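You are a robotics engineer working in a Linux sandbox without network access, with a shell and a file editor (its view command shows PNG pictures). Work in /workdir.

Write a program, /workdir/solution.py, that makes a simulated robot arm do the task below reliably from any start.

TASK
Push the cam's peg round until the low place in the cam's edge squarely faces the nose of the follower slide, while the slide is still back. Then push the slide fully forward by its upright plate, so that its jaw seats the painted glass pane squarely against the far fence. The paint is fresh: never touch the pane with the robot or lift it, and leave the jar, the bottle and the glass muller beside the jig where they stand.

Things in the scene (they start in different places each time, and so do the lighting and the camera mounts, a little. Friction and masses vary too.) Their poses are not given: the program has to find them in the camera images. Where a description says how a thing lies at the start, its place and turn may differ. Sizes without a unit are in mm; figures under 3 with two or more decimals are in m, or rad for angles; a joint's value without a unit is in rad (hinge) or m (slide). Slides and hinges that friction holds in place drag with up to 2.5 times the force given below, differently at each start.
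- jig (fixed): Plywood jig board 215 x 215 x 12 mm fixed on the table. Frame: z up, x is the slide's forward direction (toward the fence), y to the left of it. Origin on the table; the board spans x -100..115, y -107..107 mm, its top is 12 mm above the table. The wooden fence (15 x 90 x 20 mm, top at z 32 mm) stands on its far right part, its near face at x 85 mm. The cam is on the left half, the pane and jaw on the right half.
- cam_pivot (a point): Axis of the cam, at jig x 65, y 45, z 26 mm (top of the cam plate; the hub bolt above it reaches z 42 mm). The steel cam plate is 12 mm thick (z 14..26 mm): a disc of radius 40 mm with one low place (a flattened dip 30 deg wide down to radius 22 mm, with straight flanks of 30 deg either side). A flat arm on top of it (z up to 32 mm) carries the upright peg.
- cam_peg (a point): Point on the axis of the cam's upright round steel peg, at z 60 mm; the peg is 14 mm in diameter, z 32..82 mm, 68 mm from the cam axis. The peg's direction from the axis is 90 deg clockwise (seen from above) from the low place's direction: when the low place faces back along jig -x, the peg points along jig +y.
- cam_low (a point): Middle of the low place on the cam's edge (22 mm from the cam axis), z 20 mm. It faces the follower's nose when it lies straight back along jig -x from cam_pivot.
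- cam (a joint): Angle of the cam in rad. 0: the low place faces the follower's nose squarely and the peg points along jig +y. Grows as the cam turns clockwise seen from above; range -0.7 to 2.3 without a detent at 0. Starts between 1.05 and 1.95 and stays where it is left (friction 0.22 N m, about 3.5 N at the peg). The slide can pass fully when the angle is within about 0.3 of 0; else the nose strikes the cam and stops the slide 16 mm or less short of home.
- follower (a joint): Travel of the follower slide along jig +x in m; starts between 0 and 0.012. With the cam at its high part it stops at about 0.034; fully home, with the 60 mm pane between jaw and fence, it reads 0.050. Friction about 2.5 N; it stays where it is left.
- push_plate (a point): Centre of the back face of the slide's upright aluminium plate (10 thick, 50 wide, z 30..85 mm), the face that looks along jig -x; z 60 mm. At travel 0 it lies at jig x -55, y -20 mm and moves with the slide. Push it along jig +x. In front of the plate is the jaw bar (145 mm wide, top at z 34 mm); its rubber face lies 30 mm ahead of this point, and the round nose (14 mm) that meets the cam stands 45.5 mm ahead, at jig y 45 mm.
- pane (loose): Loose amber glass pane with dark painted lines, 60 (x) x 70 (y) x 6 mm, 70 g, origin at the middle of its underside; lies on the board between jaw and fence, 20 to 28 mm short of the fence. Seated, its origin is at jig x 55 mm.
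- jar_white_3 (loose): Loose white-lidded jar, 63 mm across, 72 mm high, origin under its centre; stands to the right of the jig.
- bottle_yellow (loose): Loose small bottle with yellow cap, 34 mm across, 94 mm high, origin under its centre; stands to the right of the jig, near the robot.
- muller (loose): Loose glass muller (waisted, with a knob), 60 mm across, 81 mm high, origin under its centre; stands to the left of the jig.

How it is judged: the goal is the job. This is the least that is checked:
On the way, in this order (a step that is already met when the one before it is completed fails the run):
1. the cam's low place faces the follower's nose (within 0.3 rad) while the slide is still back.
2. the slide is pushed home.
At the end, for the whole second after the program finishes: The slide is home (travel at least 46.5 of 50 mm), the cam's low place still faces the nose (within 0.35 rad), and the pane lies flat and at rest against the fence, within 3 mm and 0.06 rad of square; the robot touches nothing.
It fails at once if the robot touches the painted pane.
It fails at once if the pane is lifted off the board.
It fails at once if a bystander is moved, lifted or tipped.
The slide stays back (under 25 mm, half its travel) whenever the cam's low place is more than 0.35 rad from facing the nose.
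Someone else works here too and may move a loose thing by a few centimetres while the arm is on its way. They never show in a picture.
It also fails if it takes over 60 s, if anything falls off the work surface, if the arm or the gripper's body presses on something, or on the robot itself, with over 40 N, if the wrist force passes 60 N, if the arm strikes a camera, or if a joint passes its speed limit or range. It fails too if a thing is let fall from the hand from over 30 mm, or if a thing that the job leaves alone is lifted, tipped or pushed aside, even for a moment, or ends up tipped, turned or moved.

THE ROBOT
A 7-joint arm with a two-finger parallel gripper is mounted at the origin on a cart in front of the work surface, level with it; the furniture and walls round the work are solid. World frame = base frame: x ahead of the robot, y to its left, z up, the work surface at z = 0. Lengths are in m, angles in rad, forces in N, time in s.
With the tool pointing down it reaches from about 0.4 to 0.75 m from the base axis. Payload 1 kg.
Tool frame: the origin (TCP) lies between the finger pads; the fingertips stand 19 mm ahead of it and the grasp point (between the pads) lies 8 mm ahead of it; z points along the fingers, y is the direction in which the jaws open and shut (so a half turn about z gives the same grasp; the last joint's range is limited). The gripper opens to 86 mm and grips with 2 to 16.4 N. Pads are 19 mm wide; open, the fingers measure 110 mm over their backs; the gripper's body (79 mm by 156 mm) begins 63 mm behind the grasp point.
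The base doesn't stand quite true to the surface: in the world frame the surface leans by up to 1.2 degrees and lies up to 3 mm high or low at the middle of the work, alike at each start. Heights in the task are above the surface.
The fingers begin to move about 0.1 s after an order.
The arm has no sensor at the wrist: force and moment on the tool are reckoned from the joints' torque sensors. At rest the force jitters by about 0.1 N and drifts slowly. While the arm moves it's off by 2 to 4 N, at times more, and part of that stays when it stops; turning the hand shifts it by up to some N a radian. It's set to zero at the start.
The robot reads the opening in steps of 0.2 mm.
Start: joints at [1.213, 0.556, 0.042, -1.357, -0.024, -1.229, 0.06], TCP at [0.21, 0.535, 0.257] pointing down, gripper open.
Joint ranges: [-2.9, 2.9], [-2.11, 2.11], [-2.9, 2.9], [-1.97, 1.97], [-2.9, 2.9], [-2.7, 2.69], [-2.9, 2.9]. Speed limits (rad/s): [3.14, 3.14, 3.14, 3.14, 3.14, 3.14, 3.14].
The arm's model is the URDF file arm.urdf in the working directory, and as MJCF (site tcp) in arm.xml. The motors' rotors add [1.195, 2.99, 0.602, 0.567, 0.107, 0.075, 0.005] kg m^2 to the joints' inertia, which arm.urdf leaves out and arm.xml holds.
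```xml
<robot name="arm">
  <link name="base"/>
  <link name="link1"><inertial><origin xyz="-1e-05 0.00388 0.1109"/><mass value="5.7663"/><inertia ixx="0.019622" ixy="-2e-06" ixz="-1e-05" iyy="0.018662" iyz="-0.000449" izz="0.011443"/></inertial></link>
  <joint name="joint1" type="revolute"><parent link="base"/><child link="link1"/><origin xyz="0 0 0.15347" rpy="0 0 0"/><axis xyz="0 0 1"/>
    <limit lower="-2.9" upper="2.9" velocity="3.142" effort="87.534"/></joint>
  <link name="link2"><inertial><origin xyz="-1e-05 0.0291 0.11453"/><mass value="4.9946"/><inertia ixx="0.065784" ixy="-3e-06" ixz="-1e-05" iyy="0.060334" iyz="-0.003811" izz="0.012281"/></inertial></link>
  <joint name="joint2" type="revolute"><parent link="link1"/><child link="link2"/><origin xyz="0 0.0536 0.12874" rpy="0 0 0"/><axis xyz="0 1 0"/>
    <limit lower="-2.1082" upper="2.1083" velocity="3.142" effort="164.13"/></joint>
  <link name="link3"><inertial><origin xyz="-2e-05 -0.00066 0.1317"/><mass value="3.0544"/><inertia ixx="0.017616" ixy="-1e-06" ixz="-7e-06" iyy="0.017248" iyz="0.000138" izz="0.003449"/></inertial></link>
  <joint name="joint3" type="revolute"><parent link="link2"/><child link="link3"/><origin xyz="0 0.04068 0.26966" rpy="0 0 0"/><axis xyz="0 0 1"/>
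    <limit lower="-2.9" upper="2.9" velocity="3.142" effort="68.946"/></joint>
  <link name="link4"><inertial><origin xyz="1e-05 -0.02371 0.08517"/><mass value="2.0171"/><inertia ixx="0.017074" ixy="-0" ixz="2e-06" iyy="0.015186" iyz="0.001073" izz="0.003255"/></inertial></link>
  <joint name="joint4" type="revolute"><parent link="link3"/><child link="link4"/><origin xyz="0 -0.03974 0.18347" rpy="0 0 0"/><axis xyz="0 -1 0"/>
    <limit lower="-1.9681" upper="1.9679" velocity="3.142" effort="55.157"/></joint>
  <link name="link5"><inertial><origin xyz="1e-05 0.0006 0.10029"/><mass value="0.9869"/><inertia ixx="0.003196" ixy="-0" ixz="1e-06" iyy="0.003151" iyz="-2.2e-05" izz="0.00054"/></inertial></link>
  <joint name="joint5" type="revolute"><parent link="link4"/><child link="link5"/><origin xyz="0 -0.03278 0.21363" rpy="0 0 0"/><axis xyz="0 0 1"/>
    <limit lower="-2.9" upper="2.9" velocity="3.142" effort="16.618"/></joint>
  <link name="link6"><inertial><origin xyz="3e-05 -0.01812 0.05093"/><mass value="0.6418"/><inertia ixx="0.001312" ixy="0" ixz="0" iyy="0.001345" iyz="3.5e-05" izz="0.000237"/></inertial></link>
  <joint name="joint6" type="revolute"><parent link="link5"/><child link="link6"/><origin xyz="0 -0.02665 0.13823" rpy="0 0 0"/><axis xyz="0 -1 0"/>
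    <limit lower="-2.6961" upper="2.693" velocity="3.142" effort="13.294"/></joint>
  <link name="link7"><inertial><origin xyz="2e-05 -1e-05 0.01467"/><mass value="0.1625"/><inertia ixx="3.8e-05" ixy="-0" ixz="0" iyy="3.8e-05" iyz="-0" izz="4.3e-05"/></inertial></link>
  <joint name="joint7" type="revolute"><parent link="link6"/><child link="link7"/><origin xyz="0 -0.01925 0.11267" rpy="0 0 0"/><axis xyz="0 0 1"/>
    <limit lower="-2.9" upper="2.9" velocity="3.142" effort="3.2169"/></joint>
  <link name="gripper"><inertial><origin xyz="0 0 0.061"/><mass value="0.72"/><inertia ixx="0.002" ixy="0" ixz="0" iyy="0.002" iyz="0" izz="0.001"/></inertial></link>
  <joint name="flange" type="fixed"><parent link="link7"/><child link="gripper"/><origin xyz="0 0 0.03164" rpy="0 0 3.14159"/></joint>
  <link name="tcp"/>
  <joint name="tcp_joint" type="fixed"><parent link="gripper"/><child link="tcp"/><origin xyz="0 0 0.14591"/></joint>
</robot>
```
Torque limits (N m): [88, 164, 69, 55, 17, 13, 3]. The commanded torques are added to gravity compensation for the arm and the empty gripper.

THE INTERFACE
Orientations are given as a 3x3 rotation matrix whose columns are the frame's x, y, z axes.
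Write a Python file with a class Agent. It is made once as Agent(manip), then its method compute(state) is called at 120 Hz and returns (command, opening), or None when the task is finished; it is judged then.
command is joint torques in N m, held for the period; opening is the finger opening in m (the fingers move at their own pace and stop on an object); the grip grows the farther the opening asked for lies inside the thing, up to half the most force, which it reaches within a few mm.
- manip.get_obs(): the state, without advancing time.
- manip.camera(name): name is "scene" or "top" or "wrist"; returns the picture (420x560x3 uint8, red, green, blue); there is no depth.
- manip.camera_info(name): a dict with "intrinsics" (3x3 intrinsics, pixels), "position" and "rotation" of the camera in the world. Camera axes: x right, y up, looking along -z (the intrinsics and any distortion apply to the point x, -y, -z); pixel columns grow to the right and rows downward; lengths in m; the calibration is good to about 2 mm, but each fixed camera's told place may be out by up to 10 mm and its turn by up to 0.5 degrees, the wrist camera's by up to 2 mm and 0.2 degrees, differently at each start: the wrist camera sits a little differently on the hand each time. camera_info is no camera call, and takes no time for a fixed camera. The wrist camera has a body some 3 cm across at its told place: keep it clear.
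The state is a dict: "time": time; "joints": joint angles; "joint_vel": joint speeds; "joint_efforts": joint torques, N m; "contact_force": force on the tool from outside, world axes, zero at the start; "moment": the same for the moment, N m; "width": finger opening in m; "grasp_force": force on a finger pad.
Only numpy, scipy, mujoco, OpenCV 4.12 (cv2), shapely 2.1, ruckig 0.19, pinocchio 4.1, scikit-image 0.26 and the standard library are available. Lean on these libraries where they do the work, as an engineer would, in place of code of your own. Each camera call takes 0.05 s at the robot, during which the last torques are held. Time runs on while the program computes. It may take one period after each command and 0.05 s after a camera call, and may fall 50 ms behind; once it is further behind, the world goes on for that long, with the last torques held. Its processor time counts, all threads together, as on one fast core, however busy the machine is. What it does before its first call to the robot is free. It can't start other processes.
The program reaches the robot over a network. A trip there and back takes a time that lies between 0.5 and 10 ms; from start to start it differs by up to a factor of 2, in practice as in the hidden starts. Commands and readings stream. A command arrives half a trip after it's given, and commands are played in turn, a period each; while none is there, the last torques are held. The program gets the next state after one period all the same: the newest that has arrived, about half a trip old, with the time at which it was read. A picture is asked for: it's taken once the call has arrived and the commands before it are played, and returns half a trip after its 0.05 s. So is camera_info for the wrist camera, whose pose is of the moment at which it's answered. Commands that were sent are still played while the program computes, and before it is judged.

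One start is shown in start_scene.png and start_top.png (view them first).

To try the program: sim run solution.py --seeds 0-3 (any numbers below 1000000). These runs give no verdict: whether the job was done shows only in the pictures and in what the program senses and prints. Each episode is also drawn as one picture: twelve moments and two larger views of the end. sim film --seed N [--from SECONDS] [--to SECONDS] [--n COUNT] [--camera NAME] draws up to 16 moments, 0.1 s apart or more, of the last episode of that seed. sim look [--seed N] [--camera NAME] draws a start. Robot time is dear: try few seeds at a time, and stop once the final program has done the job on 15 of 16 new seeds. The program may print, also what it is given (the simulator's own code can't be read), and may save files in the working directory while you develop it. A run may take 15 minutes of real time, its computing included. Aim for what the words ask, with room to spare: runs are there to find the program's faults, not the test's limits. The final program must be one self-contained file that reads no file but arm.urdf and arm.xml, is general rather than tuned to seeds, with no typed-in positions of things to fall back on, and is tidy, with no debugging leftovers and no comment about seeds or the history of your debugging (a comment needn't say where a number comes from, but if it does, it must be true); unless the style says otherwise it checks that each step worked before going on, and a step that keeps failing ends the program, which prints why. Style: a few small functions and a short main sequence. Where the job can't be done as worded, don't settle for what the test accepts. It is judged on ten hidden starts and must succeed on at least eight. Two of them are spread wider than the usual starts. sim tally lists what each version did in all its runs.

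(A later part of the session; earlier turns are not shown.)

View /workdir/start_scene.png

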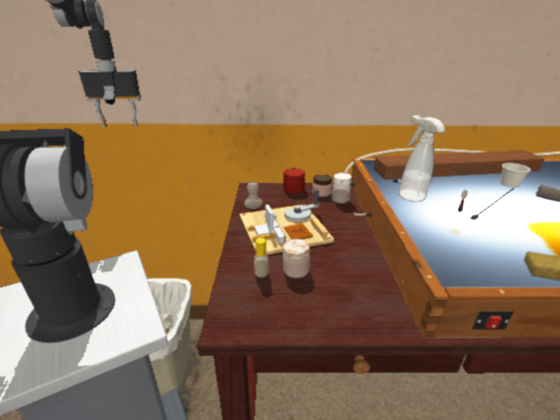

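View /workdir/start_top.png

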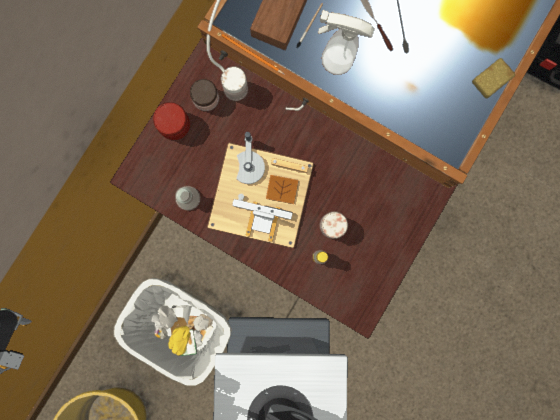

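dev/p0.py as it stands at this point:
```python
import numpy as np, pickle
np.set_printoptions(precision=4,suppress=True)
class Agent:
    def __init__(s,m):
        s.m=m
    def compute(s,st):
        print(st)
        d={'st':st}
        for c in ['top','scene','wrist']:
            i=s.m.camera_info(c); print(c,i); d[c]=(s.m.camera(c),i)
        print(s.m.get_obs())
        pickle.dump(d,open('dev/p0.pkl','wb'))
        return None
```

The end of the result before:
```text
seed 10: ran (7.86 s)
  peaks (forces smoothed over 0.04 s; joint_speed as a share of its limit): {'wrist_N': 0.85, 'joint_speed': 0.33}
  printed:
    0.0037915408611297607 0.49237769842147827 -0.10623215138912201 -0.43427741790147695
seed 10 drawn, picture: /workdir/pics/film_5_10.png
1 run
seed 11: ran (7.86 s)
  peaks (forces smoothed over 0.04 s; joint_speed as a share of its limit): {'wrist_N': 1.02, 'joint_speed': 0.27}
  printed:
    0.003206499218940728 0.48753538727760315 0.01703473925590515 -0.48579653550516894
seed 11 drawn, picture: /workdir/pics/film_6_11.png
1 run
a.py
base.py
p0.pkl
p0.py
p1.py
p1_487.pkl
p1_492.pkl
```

```bash
cd /workdir; python3 -c "
import cv2,numpy as np,pickle
np.set_printoptions(precision=4,suppress=True,linewidth=200)
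R=[]
for f in (487,492):
    d=pickle.load(open(f'dev/p1_{f}.pkl','rb'))
    R.append(np.hstack([d[k][0][...,::-1] for k in ('w0','w1','w2')]))
cv2.imwrite('m.png',np.vstack(R))
L=d['log']
for r in L[::20]: print(r[0].round(2),(1000*(r[1:8]-r[8:15])).round(1),r[15:22].round(2),r[22:25].round(1),(1000*(r[25:28]-r[28:31])).round(1))
print(L[-1,1:8])
"
```

View /workdir/m.png

View /workdir/pics/film_6_11.png

```text
0.0 [0. 0. 0. 0. 0. 0. 0.] [-0.12  0.12 -0.04 -0.01 -0.01  0.    0.  ] [0. 0. 0.] [0. 0. 0.]
0.28 [-2.8  0.  -0.3 -0.7 -0.   0.   0.5] [-6.36 -0.51 -1.8  -0.47 -0.27 -0.06  0.01] [0.2 0.1 1. ] [ 1.5 -0.9 -0.2]
0.44 [-2.  -2.8 -1.  -3.4  0.3  0.2  3.8] [ -6.55 -10.41  -2.86  -1.75  -0.32  -0.23   0.03] [-2.4 -0.8  0. ] [ 1.  -1.9  0.6]
0.61 [-1.2 -4.  -3.1 -7.9  0.9  0.3 11.8] [ -8.29 -11.02  -4.72  -4.01  -0.36  -0.41   0.08] [-0.9  1.6 -0.9] [ 0.4 -3.9 -0.2]
0.78 [-0.1 -2.  -3.7 -3.8  2.2  1.2 25.1] [ -8.3  -12.03  -4.89  -3.4   -0.25  -0.31   0.16] [-2.2  0.9 -0.6] [ 0.4 -2.  -0. ]
0.94 [-0.4 -0.8 -0.9 -1.7  4.4  2.1 41.5] [ -7.81 -12.04  -4.43  -3.52   0.05  -0.22   0.26] [-1.7  0.6 -1.1] [-0.6  0.1 -0.3]
1.11 [-0.7 -0.4 -0.3 -0.9  6.8  3.3 25.5] [ -7.19 -12.19  -4.28  -3.69   0.42  -0.11   0.26] [-1.3  2.1 -0.1] [-0.7  1.2 -0.3]
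1.27 [-0.7 -0.3 -0.5 -0.5  9.5  4.7  9.1] [ -6.32 -12.25  -4.11  -3.63   0.89   0.07   0.25] [ 0.2  1.5 -0.3] [-0.5  2.2 -0.4]
1.44 [-0.5 -0.2 -0.6 -0.3 11.1  6.2  0.6] [ -5.28 -11.9   -3.76  -3.65   1.2    0.28   0.24] [-0.1  0.2 -0.3] [ 0.1  2.8 -0.5]
1.61 [-0.3 -0.  -0.4 -0.3  4.1  7.7 -1.9] [ -4.39 -11.47  -3.52  -3.54   1.13   0.57   0.24] [1.5 1.6 0.7] [ 1.7  1.3 -0.3]
1.78 [ 0.2  0.1 -0.2 -0.2  0.8  7.9 -2. ] [ -3.36 -10.85  -3.23  -3.42   1.15   0.69   0.23] [ 1.7 -0.7  1.1] [ 2.1  0.5 -0.2]
1.94 [ 0.4  0.2 -0.3  0.2 -0.4  2.7 -1.9] [ -2.53 -10.96  -3.09  -3.23   1.15   0.67   0.23] [1.8 1.6 1.1] [ 0.9 -0.  -0. ]
2.11 [ 0.6  0.3 -0.3  0.4 -0.6  0.9 -1.9] [ -2.04 -10.51  -3.05  -3.15   1.16   0.68   0.22] [ 0.8  0.5 -0.6] [ 0.4 -0.   0. ]
2.28 [ 0.8  0.3 -0.5  0.4 -0.6  0.4 -2. ] [ -2.03 -10.22  -3.21  -3.09   1.13   0.7    0.22] [0.7 0.5 0.4] [ 0.3 -0.   0.1]
2.44 [ 0.7  0.2 -0.5  0.3 -0.5  0.2 -2. ] [ -2.55 -10.31  -3.39  -3.1    1.08   0.7    0.22] [1.3 2.4 0.1] [ 0.1 -0.   0. ]
2.61 [ 0.6  0.2 -0.4  0.2 -0.6 -0.  -1.7] [ -3.83 -10.35  -3.83  -3.13   0.99   0.68   0.21] [1.6 1.3 0.1] [ 0.  -0.1  0. ]
2.78 [ 0.6  0.2 -0.1  0.2 -0.6 -0.1 -1.7] [ -3.72 -10.08  -3.73  -3.12   0.97   0.69   0.21] [ 1.2  1.2 -0. ] [0.1 0.1 0. ]
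2.94 [ 0.6  0.2 -0.1  0.2 -0.7 -0.1 -1.7] [ -3.42 -10.19  -3.8   -3.06   0.96   0.69   0.21] [1.6 1.  0.3] [0.1 0.1 0. ]
3.11 [ 0.6  0.2 -0.1  0.2 -0.7 -0.1 -1.7] [ -3.12 -10.35  -3.72  -2.95   0.94   0.69   0.2 ] [1.3 1.  0.4] [0.1 0.1 0. ]
3.33 [ 0.4  2.6 -0.   0.2 -0.6  0.1 -1.9] [-3.87  4.19 -3.24 -3.74  0.99  0.79  0.2 ] [0.8 2.2 1. ] [ 0.1 -0.  -1.2]
3.5 [-0.   8.6 -0.   2.5 -0.5 -2.4 -3.2] [-4.11 15.27 -2.91 -3.8   1.03  0.81  0.19] [1.8 1.6 1.3] [ 0.3 -0.2 -3.5]
3.67 [ 0.2  4.  -0.2  1.3 -0.6 -0.9 -5.4] [-4.   11.91 -3.15 -3.43  0.96  0.78  0.17] [1.  0.3 1.9] [ 0.2 -0.2 -1.6]
3.83 [ 0.3  1.3 -0.3  0.4 -0.6  0.  -7.7] [-3.82  9.15 -3.32 -3.    0.92  0.71  0.15] [ 0.5  0.6 -0.4] [ 0.1 -0.2 -0.5]
4.0 [ 0.1  0.4 -0.3  0.2 -0.6 -0.5 -9.2] [-3.82  8.58 -3.38 -2.86  0.9   0.65  0.13] [1.  0.2 0.3] [-0.1 -0.2 -0.1]
4.17 [-0.   0.1 -0.3  0.2 -0.6 -1.1 -9.5] [-3.89 10.09 -3.43 -3.07  0.88  0.68  0.11] [0.7 0.9 0.2] [-0.3 -0.3  0. ]
4.33 [ 0.  -0.2 -0.3  0.2 -0.6 -1.1 -9.5] [-3.79 10.05 -3.46 -3.1   0.86  0.66  0.09] [1.  1.5 0.6] [-0.3 -0.2  0.2]
4.5 [ 0.  -0.2 -0.3  0.2 -0.5 -1.1 -9.5] [-3.96 10.01 -3.69 -3.06  0.82  0.62  0.07] [1.1 0.9 0.3] [-0.3 -0.2  0.2]
4.67 [ 0.  -0.2 -0.3  0.2 -0.5 -1.1 -9.5] [-3.91  9.57 -3.72 -3.04  0.8   0.59  0.05] [0.8 0.8 0.2] [-0.3 -0.2  0.2]
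4.89 [ 1.  -0.3 -0.3 -0.9 -0.4  1.7 -8.6] [-1.17  8.47 -3.15 -4.76  0.93  0.83  0.04] [0.7 0.6 0.9] [ 0.2  0.2 -0.1]
5.06 [ 6.6 -2.8  0.1 -2.1 -0.1  4.1 -2.3] [ 5.8  -0.46 -1.78 -5.09  1.16  0.89  0.05] [1.1 0.4 0.9] [1.1 3.2 0.8]
5.22 [ 3.1 -7.1 -0.6 -3.5 -0.5  5.2  9.2] [  3.32 -12.97  -3.15  -4.14   0.93   0.9    0.1 ] [0.7 0.4 1.4] [0.6 1.  2.5]
5.39 [ 1.2 -4.2 -0.4 -2.  -0.4  2.6 21.4] [  3.17 -10.26  -3.1   -2.67   0.9    0.83   0.17] [1.1 0.3 0. ] [0.2 0.3 1.4]
5.56 [ 0.6 -1.4 -0.3  0.3 -0.4 -1.2 29.3] [  3.34 -10.07  -3.01  -1.76   0.89   0.73   0.24] [0.  0.1 0.6] [0.  0.1 0.8]
5.72 [ 0.2 -0.3 -0.3  1.2 -0.2 -3.6 21.6] [  3.86 -10.2   -3.01  -2.84   0.92   0.67   0.24] [ 0.8 -0.5  0.4] [-0.4 -0.   0.5]
5.89 [-0.  -0.1 -0.3  1.4 -0.2 -3.8  5.2] [  3.64 -10.67  -3.2   -2.91   0.9    0.59   0.22] [ 1.2  0.9 -0.6] [-0.4 -0.1  0.4]
6.06 [-0.  -0.1 -0.3  1.4 -0.2 -3.8 -1.2] [  3.77 -10.77  -3.21  -2.54   0.9    0.52   0.22] [ 2.1  1.  -0.5] [-0.4 -0.1  0.4]
6.22 [-0.  -0.1 -0.3  1.4 -0.2 -3.7 -2.1] [  3.67 -11.09  -3.36  -2.31   0.88   0.42   0.21] [ 1.8  1.  -0.4] [-0.4 -0.1  0.4]
6.39 [-0.  -0.1 -0.3  1.4 -0.2 -3.7 -2.1] [  3.79 -11.55  -3.34  -2.     0.86   0.34   0.21] [ 1.7  1.2 -0.3] [-0.4 -0.1  0.4]
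[-0.1303  0.454  -0.     -1.9038 -0.     -0.7838  0.304 ]
```

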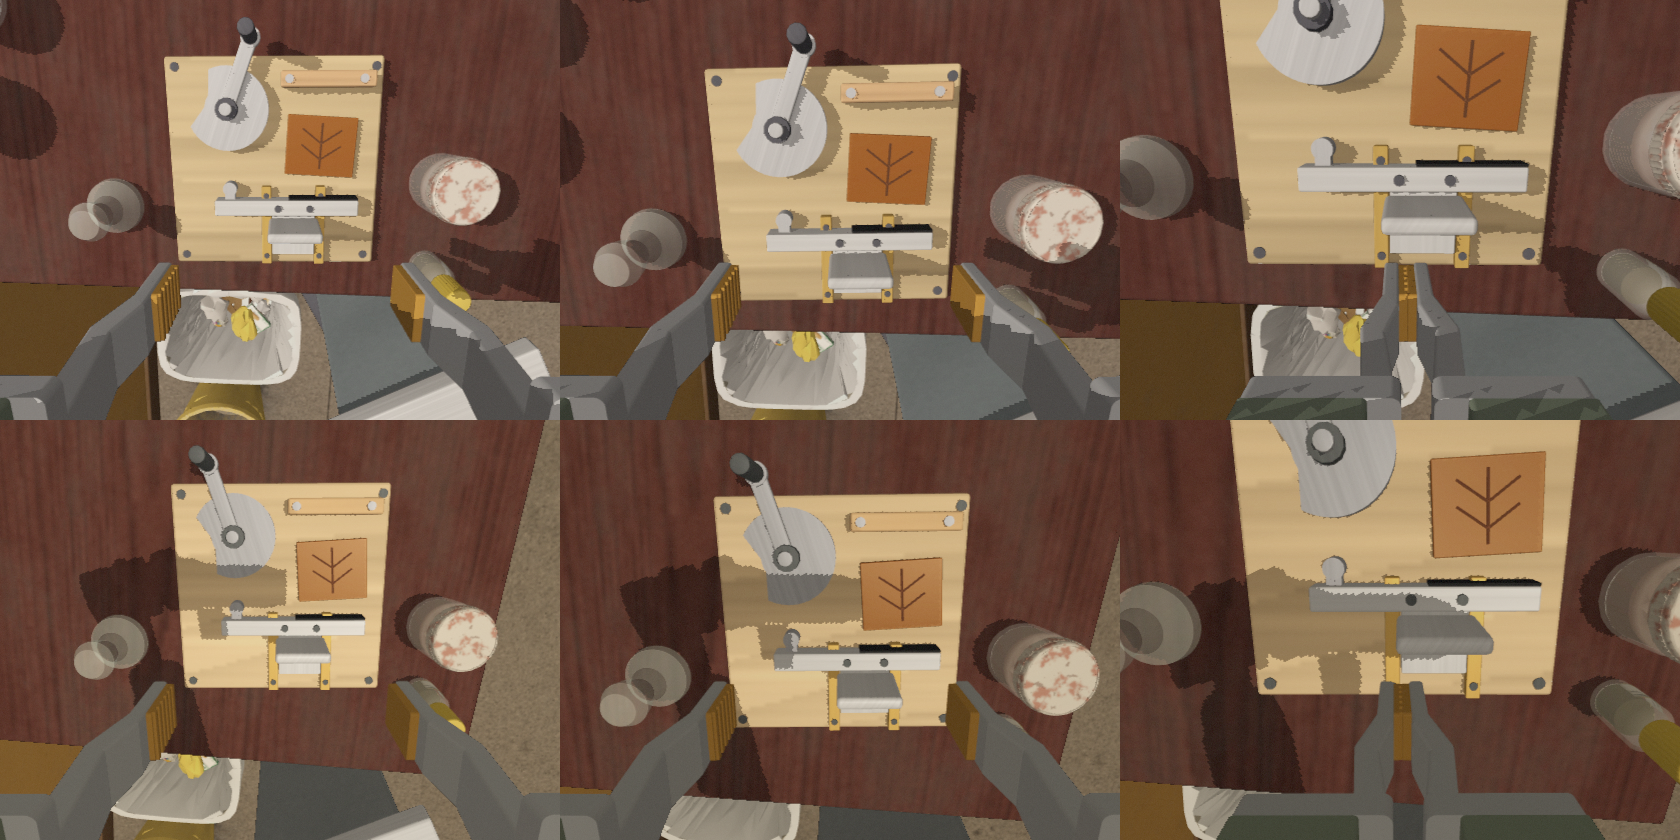

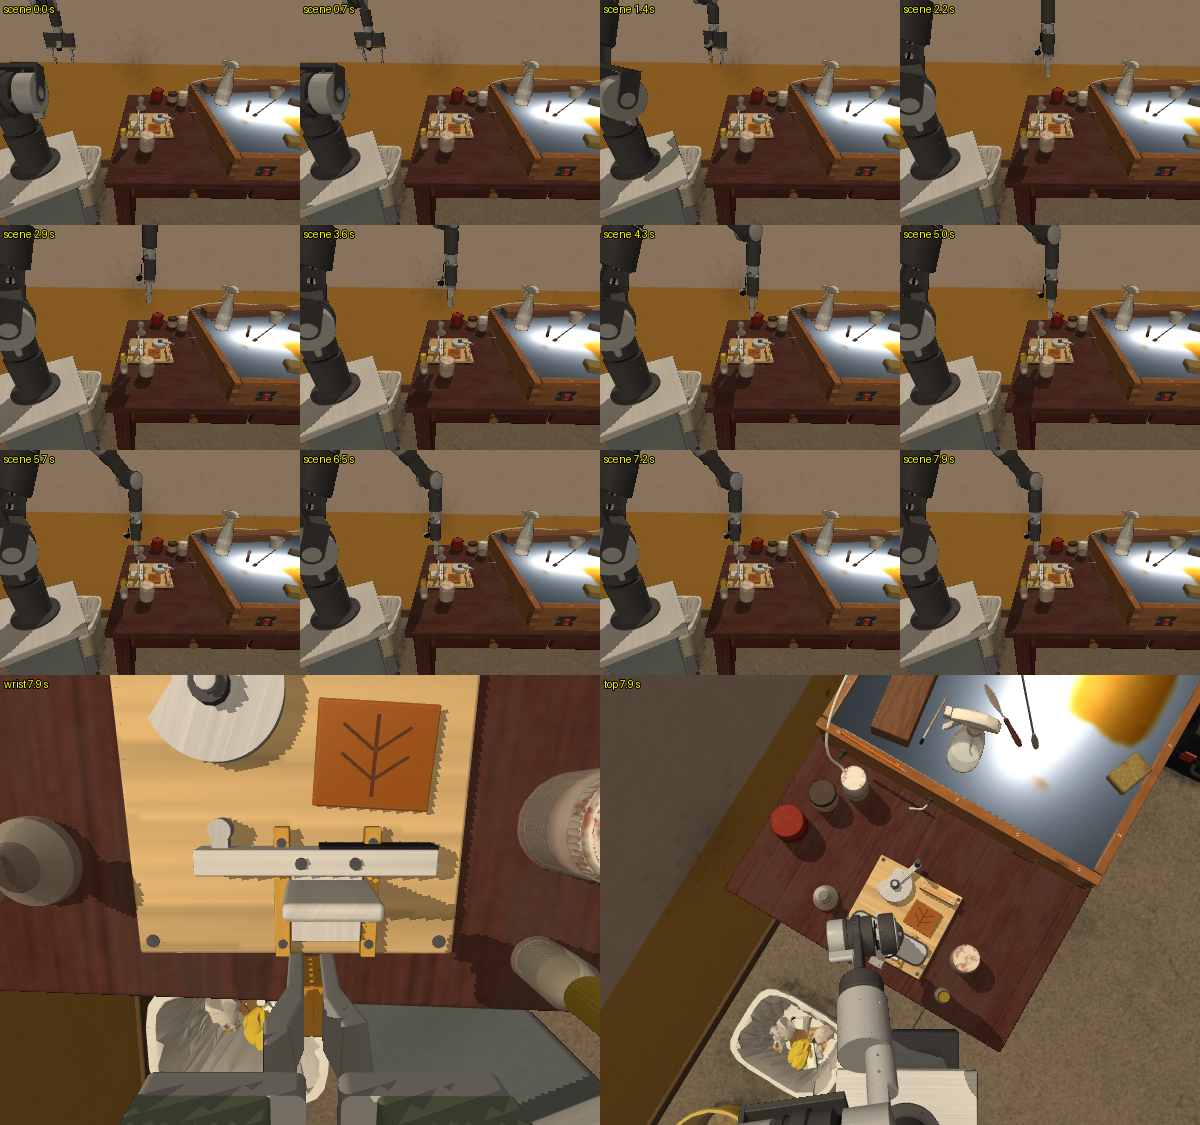

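```bash
cd /workdir; cat > dev/b.py <<'E'
import cv2,numpy as np,pickle
np.set_printoptions(precision=4,suppress=True,linewidth=200)
d=pickle.load(open('dev/p1_487.pkl','rb'))
cv2.imwrite('m.png',np.hstack([cv2.resize(d['s2'][0][40:350,200:560,::-1],None,fx=2.5,fy=2.5,interpolation=cv2.INTER_CUBIC),cv2.resize(d['top'][0][:310,200:560,::-1],None,fx=2.5,fy=2.5,interpolation=cv2.INTER_CUBIC)]))
R=[]
for f in (487,492):
    d=pickle.load(open(f'dev/p1_{f}.pkl','rb'))
    I=d['w0'][0].astype(np.float32)+8
    a=np.clip(I[...,2]/I[...,0]*255,0,255);b=np.clip((I[...,1]-I[...,2])/I[...,1]*500,0,255);c=np.clip(I[...,1]/I[...,0]*255,0,255)
    R.append(np.hstack([x[:290,130:430] for x in (a,b,c)]))
cv2.imwrite('m2.png',cv2.resize(np.vstack(R),None,fx=1.8,fy=1.8))
E
python3 dev/b.py
```

View /workdir/m.png

View /workdir/m2.png

```text
[ WARN:0@0.272] global loadsave.cpp:1063 imwrite_ Unsupported depth image for selected encoder is fallbacked to CV_8U.
```

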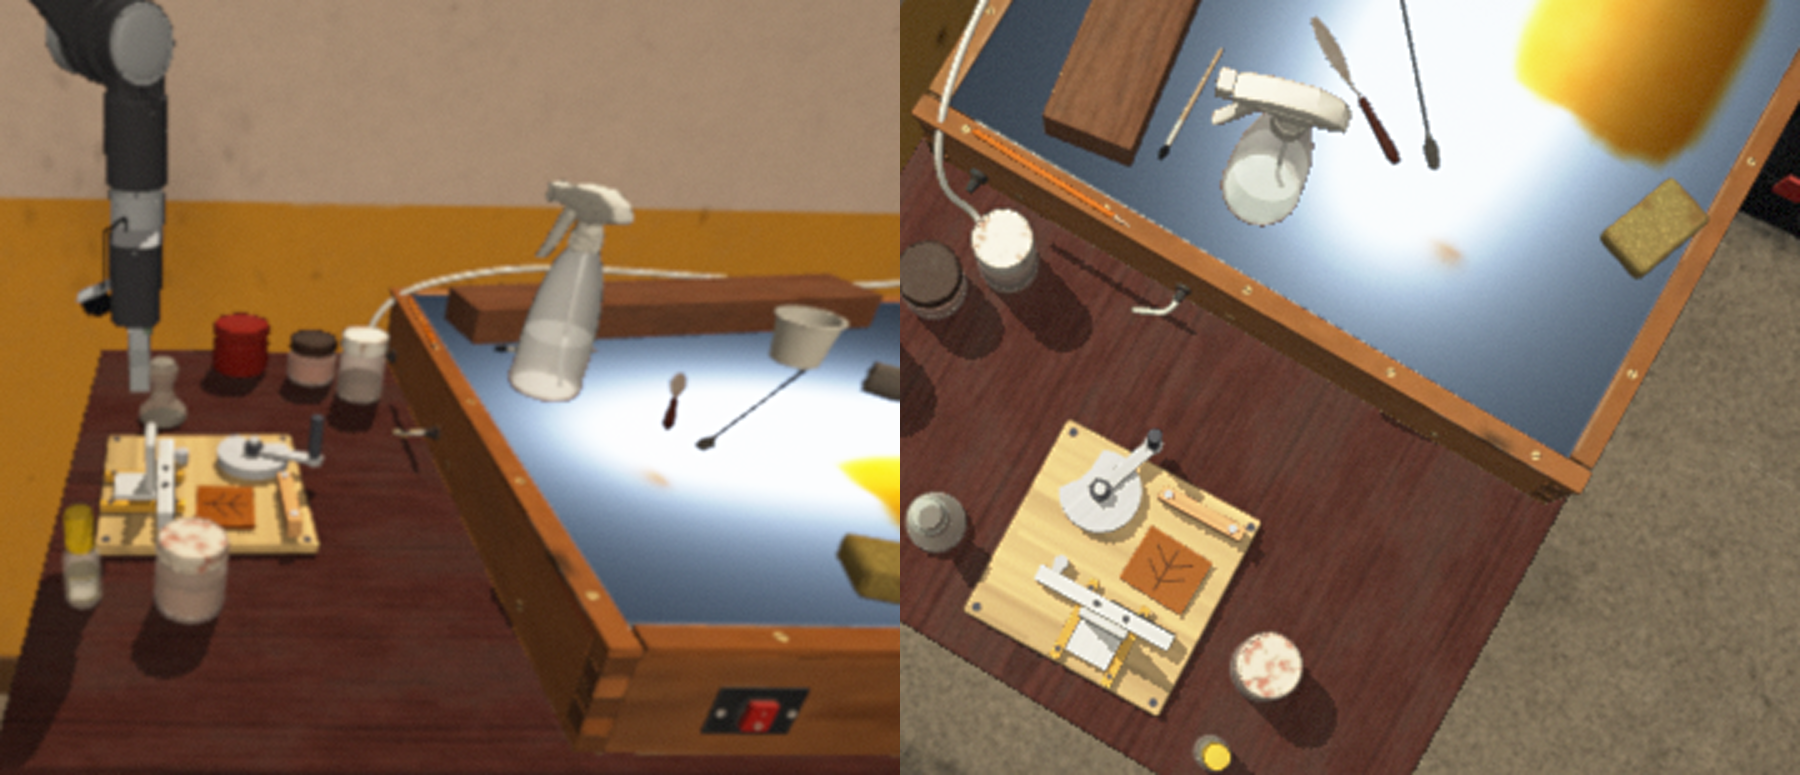

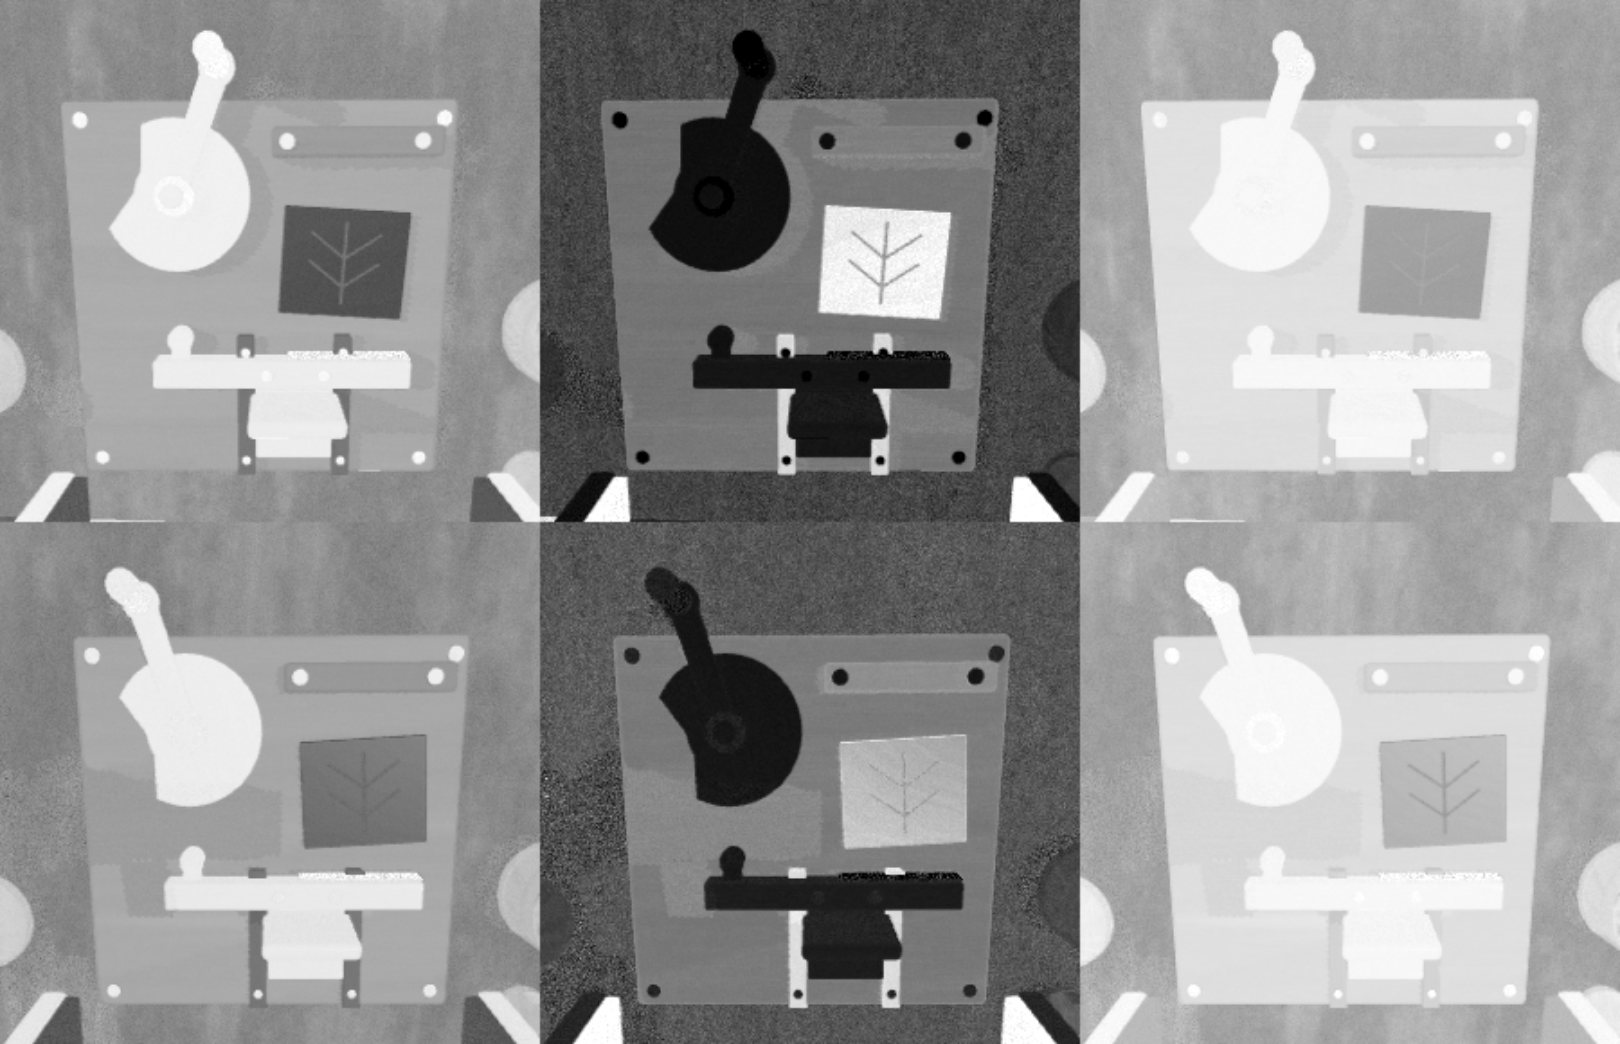

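```bash
cd /workdir; cat > dev/c.py <<'E'
import cv2,numpy as np,pickle
np.set_printoptions(precision=4,suppress=True,linewidth=200)
d=pickle.load(open('dev/p1_487.pkl','rb'))
def ray(i,u,v):
    r=i['rotation']@(np.linalg.solve(i['intrinsics'],[u,v,1])*[1,-1,-1]);return i['position'],r/np.linalg.norm(r)
def tri(s,t):
    a,r=ray(d['s2'][1],200+s[0]/2.5,40+s[1]/2.5);b,q=ray(d['top'][1],200+(t[0]-900)/2.5,t[1]/2.5)
    x=np.linalg.lstsq(np.c_[r,-q],b-a,rcond=None)[0];return (a+r*x[0]+b+q*x[1])/2,np.linalg.norm(a+r*x[0]-b-q*x[1]).round(4)
for n,s,t in [('screw1',(592,596),(1535,455)),('screw2',(519,481),(1391,372)),('screw3',(470,402),(1247,290)),('far',(392,292),(915,98)),('spraybase',(545,385),(1263,190)),('nozzle',(550,188),(1220,80)),('white',(365,335),(1003,235)),('peg',(316,418),(1155,438)),('corner',(316,546),(1260,521)),('cord',(395,433),(1135,310)),('jar',(192,540),(1268,664))]: print(n,*tri(s,t))
print(d['jig'])
E
python3 dev/c.py
```

```text
screw1 [ 0.5845 -0.3681  0.1096] 0.0032
screw2 [ 0.66  -0.237  0.107] 0.0019
screw3 [ 0.7364 -0.105   0.1036] 0.0029
far [0.918  0.2117 0.0881] 0.0073
spraybase [ 0.8309 -0.1197  0.1079] 0.0037
nozzle [ 0.8494 -0.0594  0.3017] 0.0034
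white [0.7921 0.1242 0.0794] 0.0005
peg [ 0.6017 -0.0223  0.0784] 0.0047
corner [ 0.5318 -0.1283  0.008 ] 0.0029
cord [ 0.7399 -0.004   0.0132] 0.0035
jar [ 0.3928 -0.1289  0.0665] 0.004
(array([0.4809, 0.0205, 0.    ]), np.float64(-0.48579653550516894))
```

```bash
cd /workdir; cat > solution.py <<'E'
"""Turn the jig's cam to its low place, then push the slide home to seat the pane.

The top camera finds the jig roughly. The wrist camera measures it from above before
and after each push. Both pushes are made with the shut fingers, under a force guard.
"""
from collections import namedtuple

import cv2
import mujoco
import numpy as np
from scipy.interpolate import CubicSpline
from scipy.ndimage import map_coordinates
from scipy.optimize import least_squares
from scipy.spatial.transform import Rotation

cv2.setNumThreads(1)

# The jig, in its own frame (m).
BOARD_MIDDLE, BOARD_HALF = np.array([0.0075, 0.0, 0.012]), np.array([0.1075, 0.1075])
PIVOT = np.array([0.065, 0.045, 0.0])
CAM_RADIUS, CAM_TOP, CAM_ARM_TOP = 0.040, 0.026, 0.032
PEG_ORBIT, PEG_RADIUS, PEG_TOP = 0.068, 0.007, 0.082
PLATE_X, PLATE_Y = -0.055, -0.020
BAR_BACK, BAR_TOP = -0.045, 0.034
HOME = 0.050
PANE_HALF, PANE_TOP, PANE_SEAT = np.array([0.030, 0.035]), 0.018, 0.055

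# The hand (m, rad, N). Heights are those of the TCP over the table.
FINGER_BACK, FINGER_SIDE = 0.009, 0.0095  # from the TCP to the pushing faces, fingers shut
LOOK_FROM = (0.020, 0.0, 0.290)
CLEAR_HEIGHT, PUSH_HEIGHT = 0.125, 0.080
STANDOFF = 0.016
LEAN = 0.35  # toward the cam's axis: keeps hand and camera off the things behind the jig
BUMP_FORCE, CAM_FORCE, SEAT_FORCES = 12.0, 22.0, (16.0, 24.0)

# What counts as done (rad, m).
CAM_TOLERANCE, HOME_TOLERANCE, SQUARE_TOLERANCE = 0.07, 0.0025, 0.04
SLIDE_BACK = 0.022

DT = 1 / 120
Survey = namedtuple("Survey", "jig cam travel view")


class Failure(Exception):
    """A step that could not be done."""


# ---------------------------------------------------------------- geometry

def about(axis, angle):
    return Rotation.from_euler(axis, angle).as_matrix()


def grid(xs, ys, z):
    """The points (x, y, z) for all xs and ys, in an array of shape (xs, ys, 3)."""
    return np.stack(np.broadcast_arrays(np.reshape(xs, (-1, 1)), ys, z), axis=-1)


class Frame(namedtuple("Frame", "origin axes")):
    """A pose in the world."""

    def world(self, points):
        return self.origin + np.asarray(points) @ self.axes.T

    def local(self, points):
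        return (points - self.origin) @ self.axes

    def child(self, offset, yaw=0.0):
        return Frame(self.world(offset), self.axes @ about("z", yaw))


# ---------------------------------------------------------------- vision

class View:
    """One picture, as maps that can be read at points of the world."""

    def __init__(self, image, info):
        self.camera = Frame(np.array(info["position"]), np.array(info["rotation"]) * [1, -1, -1])
        self.intrinsics = np.array(info["intrinsics"])
        red, green, blue = cv2.split(cv2.GaussianBlur(image.astype(np.float32), (0, 0), 0.7) + 8)
        self.bright = np.log(green)
        self.wood = np.sqrt(np.maximum(green - blue, 0))
        self.grey = np.minimum(blue / red, 1.1)  # steel > wood > amber, in shade as in light

    def read(self, channel, points):
        u, v, depth = np.moveaxis(self.camera.local(points) @ self.intrinsics.T, -1, 0)
        return map_coordinates(channel, [v / depth, u / depth], order=1, mode="nearest")


def spot_board(view, around, reach):
    """Rough jig frame, from the best match of a wooden square with steel parts on it."""
    cell = 0.005
    span = np.arange(-reach, reach, cell)
    plan = view.read(view.wood, around + grid(span, span, BOARD_MIDDLE[2]))
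    half = np.arange(-30, 31) * cell
    best = (-1.0, None, None)
    for yaw in np.radians(np.arange(0, 360, 5)):
        p = grid(half, half, 0.0) @ about("z", yaw)
        x, y = p[..., 0], p[..., 1]
        board = np.all(np.abs(p - BOARD_MIDDLE)[..., :2] < BOARD_HALF, axis=-1)
        cam = np.linalg.norm(p - PIVOT, axis=-1) < CAM_RADIUS
        slide = (x < BAR_BACK + 0.02) & (np.abs(y - PLATE_Y) < 0.025)
        pattern = (board & ~cam & ~slide).astype(np.float32)
        match = cv2.matchTemplate(plan, pattern, cv2.TM_CCOEFF_NORMED)
        _, score, _, (col, row) = cv2.minMaxLoc(match)
        if score > best[0]:
            best = (score, [span[row + 30], span[col + 30], 0.0], yaw)
    score, offset, yaw = best
    if score < 0.5:
        raise Failure(f"the jig is not to be seen (best match {score:.2f})")
    return Frame(around + offset, about("z", yaw))


def fit_rectangle(view, channel, frame, half, free):
    """Move `frame`, the middle of a rectangle that is high in `channel`, onto its edges.

    `free` lists which of (x, y, z, roll, pitch, yaw) may change. Returns the frame and
    the share of the outline that was found within 1 mm of it.
    """
    outward = np.repeat([[1, 0, 0], [-1, 0, 0], [0, 1, 0], [0, -1, 0]], 30, axis=0)
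    along = np.abs(outward[:, [1, 0, 2]]) * np.tile(np.linspace(-0.85, 0.85, 30), 4)[:, None]
    outline = (outward + along) * [*half, 0]

    def moved(values):
        change = np.zeros(6)
        change[free] = values
        return Frame(frame.world(change[:3]), frame.axes @ cv2.Rodrigues(change[3:])[0])

    def misfit(values, edges):
        trial = moved(values)
        eye = trial.local(view.camera.origin)
        rays = trial.local(edges) - eye
        return np.sum((eye - rays * eye[2] / rays[:, 2:] - outline) * outward, axis=1)

    for reach in (0.010, 0.003):
        steps = np.arange(-reach, reach, 0.0002)
        probes = frame.world(outline[:, None] + steps[:, None] * outward[:, None])
        profile = view.read(channel, probes)
        edges = probes[np.arange(len(probes)), np.argmax(profile[:, :-8] - profile[:, 8:], 1) + 4]
        fit = least_squares(misfit, np.zeros(len(free)), args=(edges,), loss="soft_l1",
                            f_scale=0.0003, x_scale="jac", max_nfev=20)
        frame = moved(fit.x)
    return frame, np.mean(np.abs(fit.fun) < 0.001)


def measure_jig(view, rough):
    middle = spot_board(view, rough.origin * [1, 1, 0], 0.21).child(BOARD_MIDDLE)
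    middle, found = fit_rectangle(view, view.bright, middle, BOARD_HALF, list(range(6)))
    jig = middle.child(-BOARD_MIDDLE)
    if found < 0.6 or abs(jig.origin[2]) > 0.02 or jig.axes[2, 2] < np.cos(0.07):
        raise Failure(f"the board's outline does not fit ({found:.0%} of it found)")
    return jig


def cam_frame(jig, angle):
    """Frame on the cam's axis: x toward the peg, y toward the low place."""
    return jig.child(PIVOT, np.pi / 2 - angle)


def measure_cam(view, jig):
    """The angle at which arm and peg fall on steel, and their sides and the dip do not."""
    radii, across = np.linspace(0.044, 0.056, 5), np.linspace(-0.0065, 0.0065, 9)
    peg = grid(across, across, 0.0).reshape(-1, 3)
    steel = [grid(radii, across, CAM_ARM_TOP),
             peg[np.linalg.norm(peg, axis=1) < PEG_RADIUS] + [PEG_ORBIT, 0, PEG_TOP]]
    bare = [grid(radii, [-0.012, -0.010, -0.008, 0.008, 0.010, 0.012], CAM_ARM_TOP),
            grid(np.linspace(-0.015, 0.015, 7), [0.030, 0.034], CAM_TOP)]
    angles = np.arange(-0.75, 2.35, 0.01)
    frames = [cam_frame(jig, angle) for angle in angles]

    def greyness(parts):
        points = np.vstack([part.reshape(-1, 3) for part in parts])
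        return view.read(view.grey, np.array([f.world(points) for f in frames])).mean(axis=1)

    contrast = greyness(steel) - greyness(bare)
    if contrast.max() < 0.1:
        raise Failure("the cam's arm is not to be seen")
    return angles[np.argmax(contrast)]


def measure_travel(view, jig):
    """The slide's travel, from the back edge of the jaw bar either side of the plate."""
    travels = np.arange(-0.008, HOME + 0.008, 0.0002)
    ys = np.r_[np.linspace(-0.075, -0.060, 8), np.linspace(0.020, 0.045, 8)]
    profile = view.read(view.grey, jig.world(grid(BAR_BACK + travels, ys, BAR_TOP))).mean(axis=1)
    rise = profile[10:] - profile[:-10]
    if rise.max() < 0.05:
        raise Failure("the slide's jaw bar is not to be seen")
    return travels[np.argmax(rise) + 5]


def measure_pane(view, jig):
    """The pane's distance from its seat and its angle to the fence."""
    xs, ys = np.arange(-0.030, 0.090, 0.001), np.arange(-0.125, 0.025, 0.001)
    plan = view.read(view.grey, jig.world(grid(xs, ys, PANE_TOP)))
    size = tuple(np.round(2000 * PANE_HALF[::-1]).astype(int))
    col, row = cv2.minMaxLoc(cv2.blur(plan, size, borderType=cv2.BORDER_REPLICATE))[2]
    pane, found = fit_rectangle(view, -view.grey, jig.child([xs[row], ys[col], PANE_TOP]),
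                                PANE_HALF, [0, 1, 5])
    if found < 0.5:
        raise Failure("the pane is not to be seen")
    axes = jig.axes.T @ pane.axes
    return PANE_SEAT - jig.local(pane.origin)[0], np.arctan2(axes[1, 0], axes[0, 0])


# ---------------------------------------------------------------- the arm

class Arm:
    """Joint servo. Its motions are generators that yield one command per period."""

    BANDWIDTH, INTEGRAL_RATE = 20.0, 4.0
    MAX_TORQUE = np.array([70, 130, 55, 44, 13, 10, 2.4])
    MAX_INTEGRAL = np.array([25, 30, 15, 15, 7, 7, 1])
    JOINT_MARGIN = 0.05

    def __init__(self):
        self.model = mujoco.MjModel.from_xml_path("arm.xml")
        self.data = mujoco.MjData(self.model)
        self.limits = self.model.jnt_range.T + [[self.JOINT_MARGIN], [-self.JOINT_MARGIN]]
        self.integral = np.zeros(7)
        self.state = self.target = None

    def update(self, state):
        self.state = state
        if self.target is None:
            self.target = np.array(state["joints"])

    def tool(self, joints):
        self.data.qpos[:] = joints
        mujoco.mj_kinematics(self.model, self.data)
        return Frame(self.data.site_xpos[0].copy(), self.data.site_xmat[0].reshape(3, 3).copy())

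    def solve(self, goal, guess):
        """Joints for a tool pose. At the edge of the reach the hand tilts and keeps its place."""
        def error(joints):
            tool = self.tool(joints)
            turn = cv2.Rodrigues(tool.axes @ goal.axes.T)[0].ravel()
            return np.r_[tool.origin - goal.origin, 0.02 * turn, 0.01 * joints[2]]

        fit = least_squares(error, np.clip(guess, *self.limits), bounds=self.limits,
                            method="dogbox", ftol=1e-4, xtol=1e-5, max_nfev=30)
        if np.linalg.norm(fit.fun[:3]) > 0.003:
            raise Failure(f"the point {goal.origin.round(3)} is out of reach")
        return fit.x

    def command(self, speed=np.zeros(7), acceleration=np.zeros(7)):
        """Inertia-scaled PID toward the target; the fingers are always shut."""
        self.data.qpos[:] = self.state["joints"]
        mujoco.mj_forward(self.model, self.data)
        mass = np.zeros((7, 7))
        mujoco.mj_fullM(self.model, self.data, mass)
        spring = mass @ (self.BANDWIDTH**2 * (self.target - self.state["joints"]))
        damper = mass @ (1.6 * self.BANDWIDTH * (speed - self.state["joint_vel"]))
        self.integral = np.clip(self.integral + self.INTEGRAL_RATE * DT * spring,
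                                -self.MAX_INTEGRAL, self.MAX_INTEGRAL)
        torque = mass @ acceleration + spring + damper + self.integral
        return np.clip(torque, -self.MAX_TORQUE, self.MAX_TORQUE), 0.0

    def wait(self, seconds):
        for _ in range(round(seconds / DT)):
            yield self.command()

    def move(self, poses, seconds, max_force=np.inf):
        """Pass smoothly through tool poses. Returns False if `max_force` cut it short."""
        knots = [self.target]
        for pose in poses:
            knots.append(self.solve(pose, knots[-1]))
            yield self.command()
        path = CubicSpline(np.linspace(0, 1, len(knots)), knots)
        seconds = max(seconds, 1.4 * np.abs(knots[-1] - knots[0]).max())
        pace = np.polynomial.Polynomial([0, 0, 0, 10, -15, 6], [0, seconds], [0, 1])
        times = np.arange(0, seconds + DT / 2, DT)
        bias, force = np.array(self.state["contact_force"]), np.zeros(3)
        for s, ds, dds in zip(pace(times), pace.deriv()(times), pace.deriv(2)(times)):
            force += 0.3 * (self.state["contact_force"] - bias - force)
            if np.linalg.norm(force) > max_force:
                self.target, self.integral = np.array(self.state["joints"]), np.zeros(7)
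                return False
            self.target = path(s)
            yield self.command(path(s, 1) * ds, path(s, 1) * dds + path(s, 2) * ds**2)
        return True


def hand(frame, point, lean=0.0):
    """Tool pose at a point of `frame`: fingers down, tool x along its x, leaning back from x."""
    return Frame(frame.world(point), frame.axes @ about("y", -lean) @ about("x", np.pi))


# ---------------------------------------------------------------- the steps

def survey(manip, arm, jig):
    """Look down on the jig with the wrist camera and measure it."""
    yield from arm.move([hand(jig, LOOK_FROM)], 1.3)
    for tries_left in (2, 1, 0):
        yield from arm.wait(0.4)
        view = View(manip.camera("wrist"), manip.camera_info("wrist"))
        try:
            found = measure_jig(view, jig)
            return Survey(found, measure_cam(view, found), measure_travel(view, found), view)
        except Failure:
            if not tries_left:
                raise


def lower(arm, above, below):
    """Bring the fingers down from one pose to another. Returns False if they hit something."""
    yield from arm.move([above], 1.3)
    yield from arm.wait(0.2)
    if (yield from arm.move([below], 1.0, BUMP_FORCE)):
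        return True
    print("the fingers met something on the way down")
    yield from arm.move([above], 0.7)
    return False


def turn_cam(arm, seen):
    """Push the peg along its circle to angle 0 with the back of a finger."""
    side = np.sign(seen.cam)

    def behind_peg(angle, gap=0.0, height=PUSH_HEIGHT):
        point = [PEG_ORBIT, -side * (PEG_RADIUS + FINGER_BACK + gap), height]
        return hand(cam_frame(seen.jig, angle), point, LEAN)

    start = seen.cam + side * STANDOFF / PEG_ORBIT
    if not (yield from lower(arm, behind_peg(start, height=CLEAR_HEIGHT), behind_peg(start))):
        return
    arc = [behind_peg(angle) for angle in np.linspace(start, 0.0, 11)[1:]]
    if (yield from arm.move(arc, 1.0 + 2.0 * abs(start), CAM_FORCE)):
        yield from arm.wait(0.4)
    else:
        print("the cam resists")
    tool = arm.tool(arm.target)
    aside = tool.child([0.0, side * 0.008, 0.0])
    yield from arm.move([aside], 0.5)
    yield from arm.move([rise(aside)], 0.7)


def push_slide(arm, seen, force):
    """Push the plate with the side of the fingers until the slide stops with `force`."""
    def behind_plate(travel, height=PUSH_HEIGHT):
        return hand(seen.jig, [PLATE_X + travel - FINGER_SIDE, PLATE_Y, height])

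    def stroke(start, end):
        return [behind_plate(travel) for travel in np.linspace(start, end, 6)[1:]]

    start, near = seen.travel - STANDOFF, HOME - 0.006
    if not (yield from lower(arm, behind_plate(start, CLEAR_HEIGHT), behind_plate(start))):
        return
    if (yield from arm.move(stroke(start, HOME + 0.020), 5.0, force)):
        print("the slide met no stop")
    back = arm.tool(arm.target).child([-0.010, 0.0, 0.0])
    yield from arm.move([back], 0.6)
    yield from arm.move([rise(back)], 0.7)


def rise(pose):
    return Frame(pose.origin + [0, 0, CLEAR_HEIGHT - PUSH_HEIGHT], pose.axes)


def seating_fault(seen):
    """What is still wrong with slide and pane, or None."""
    if seen.travel < HOME - HOME_TOLERANCE:
        return f"the slide stops at {1000 * seen.travel:.1f} mm"
    gap, skew = measure_pane(seen.view, seen.jig)
    if gap > HOME_TOLERANCE or abs(skew) > SQUARE_TOLERANCE:
        return f"the pane is {1000 * gap:.1f} mm from the fence and {skew:.2f} rad askew"
    return None


def job(manip, arm):
    top = View(manip.camera("top"), manip.camera_info("top"))
    seen = yield from survey(manip, arm, spot_board(top, top.camera.origin * [1, 1, 0], 0.60))

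    for _ in range(3):
        if seen.travel > SLIDE_BACK:
            raise Failure("the slide is not back, so the cam must not be turned")
        yield from turn_cam(arm, seen)
        seen = yield from survey(manip, arm, seen.jig)
        if abs(seen.cam) < CAM_TOLERANCE:
            break
    else:
        raise Failure(f"the cam stays {seen.cam:.2f} rad from facing the nose")

    for force in SEAT_FORCES:
        yield from push_slide(arm, seen, force)
        seen = yield from survey(manip, arm, seen.jig)
        fault = seating_fault(seen)
        if not fault:
            break
    else:
        raise Failure(fault)
    print(f"done: cam at {seen.cam:.2f} rad, slide at {1000 * seen.travel:.1f} mm, pane seated")


class Agent:
    def __init__(self, manip):
        self.arm = Arm()
        self.steps = job(manip, self.arm)

    def compute(self, state):
        self.arm.update(state)
        try:
            return next(self.steps, None)
        except Failure as why:
            print(f"giving up: {why}")
            return None
E
cat > dev/t.py <<'E'
import sys,pickle,time;sys.path.insert(0,'.')
from solution import *
np.set_printoptions(precision=4,suppress=True,linewidth=200)
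def show(j): return j.origin, Rotation.from_matrix(j.axes).as_euler('xyz')
p0=pickle.load(open('dev/p0.pkl','rb'))
for i in list(range(1,7))+list(range(8,20)):
    v=View(cv2.imread(f'pics/look_{i}.png')[...,::-1],p0['top'][1]);t=time.process_time()
    print(i,*show(spot_board(v,v.camera.origin*[1,1,0],.6)),round(time.process_time()-t,3))
for f in (487,492):
    d=pickle.load(open(f'dev/p1_{f}.pkl','rb'))
    v=View(*d['top'][:2]);r=spot_board(v,v.camera.origin*[1,1,0],.6);print(*show(r))
    for k in ('w0','w1'):
        t=time.process_time()
        v=View(*d[k][:2]);j=measure_jig(v,r);print(*show(j),measure_cam(v,j),measure_travel(v,j),measure_pane(v,j),time.process_time()-t)
E
python3 dev/t.py
```

```text
1 [0.5531 0.0587 0.    ] [ 0.      0.     -0.5236] 0.148
2 [0.5831 0.0087 0.    ] [ 0.      0.     -0.0873] 0.165
3 [0.5581 0.0037 0.    ] [ 0.      0.     -0.4363] 0.3
4 [0.5881 0.0437 0.    ] [ 0.      0.     -0.2618] 0.302
5 [0.5581 0.0237 0.    ] [ 0.      0.     -0.4363] 0.315
6 [ 0.5581 -0.0063  0.    ] [ 0.      0.     -0.3491] 0.294
8 [ 0.5881 -0.0513  0.    ] [ 0.      0.     -0.3491] 0.29
9 [0.5781 0.0387 0.    ] [ 0.      0.     -0.3491] 0.304
10 [0.5681 0.0337 0.    ] [ 0.      0.     -0.0873] 0.274
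11 [ 0.5481 -0.0113  0.    ] [ 0.      0.     -0.1745] 0.292
12 [ 0.5081 -0.0713  0.    ] [ 0.      0.     -0.4363] 0.281
13 [0.4831 0.0337 0.    ] [ 0.      0.     -0.5236] 0.284
14 [0.5731 0.0737 0.    ] [ 0.      0.     -0.4363] 0.309
15 [0.5281 0.0737 0.    ] [ 0.      0.     -0.3491] 0.292
16 [0.5081 0.0287 0.    ] [ 0.      0.     -0.0873] 0.293
17 [0.5131 0.0237 0.    ] [ 0.      0.     -0.4363] 0.307
18 [0.5481 0.0387 0.    ] [ 0.      0.     -0.3491] 0.263
19 [ 0.5231 -0.0763  0.    ] [ 0.      0.     -0.3491] 0.291
[0.4804 0.02   0.    ] [ 0.      0.     -0.5236]
[ 0.488   0.0229 -0.0025] [-0.0195 -0.0127 -0.488 ] 1.9400000000000022 0.004599999999999979 (np.float64(0.026792518854941955), np.float64(-0.05805678773320311)) 0.29500494499999963
[ 0.4881  0.023  -0.0026] [-0.016  -0.0081 -0.4871] 1.9400000000000022 0.004199999999999978 (np.float64(0.02696925532453639), np.float64(-0.060010630494138545)) 0.2977173639999995
[ 0.4845 -0.1042  0.    ] [ 0.      0.     -0.4363]
[ 0.4833 -0.1036 -0.0011] [-0.0117 -0.0095 -0.4323] 1.2600000000000016 0.012199999999999964 (np.float64(0.023820609344647605), np.float64(0.05605139054544719)) 0.31074830499999884
[ 0.4832 -0.1036 -0.0013] [-0.0119 -0.0082 -0.4313] 1.2700000000000018 0.012399999999999967 (np.float64(0.023735267802432757), np.float64(0.056359661975426675)) 0.30400277599999903
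```

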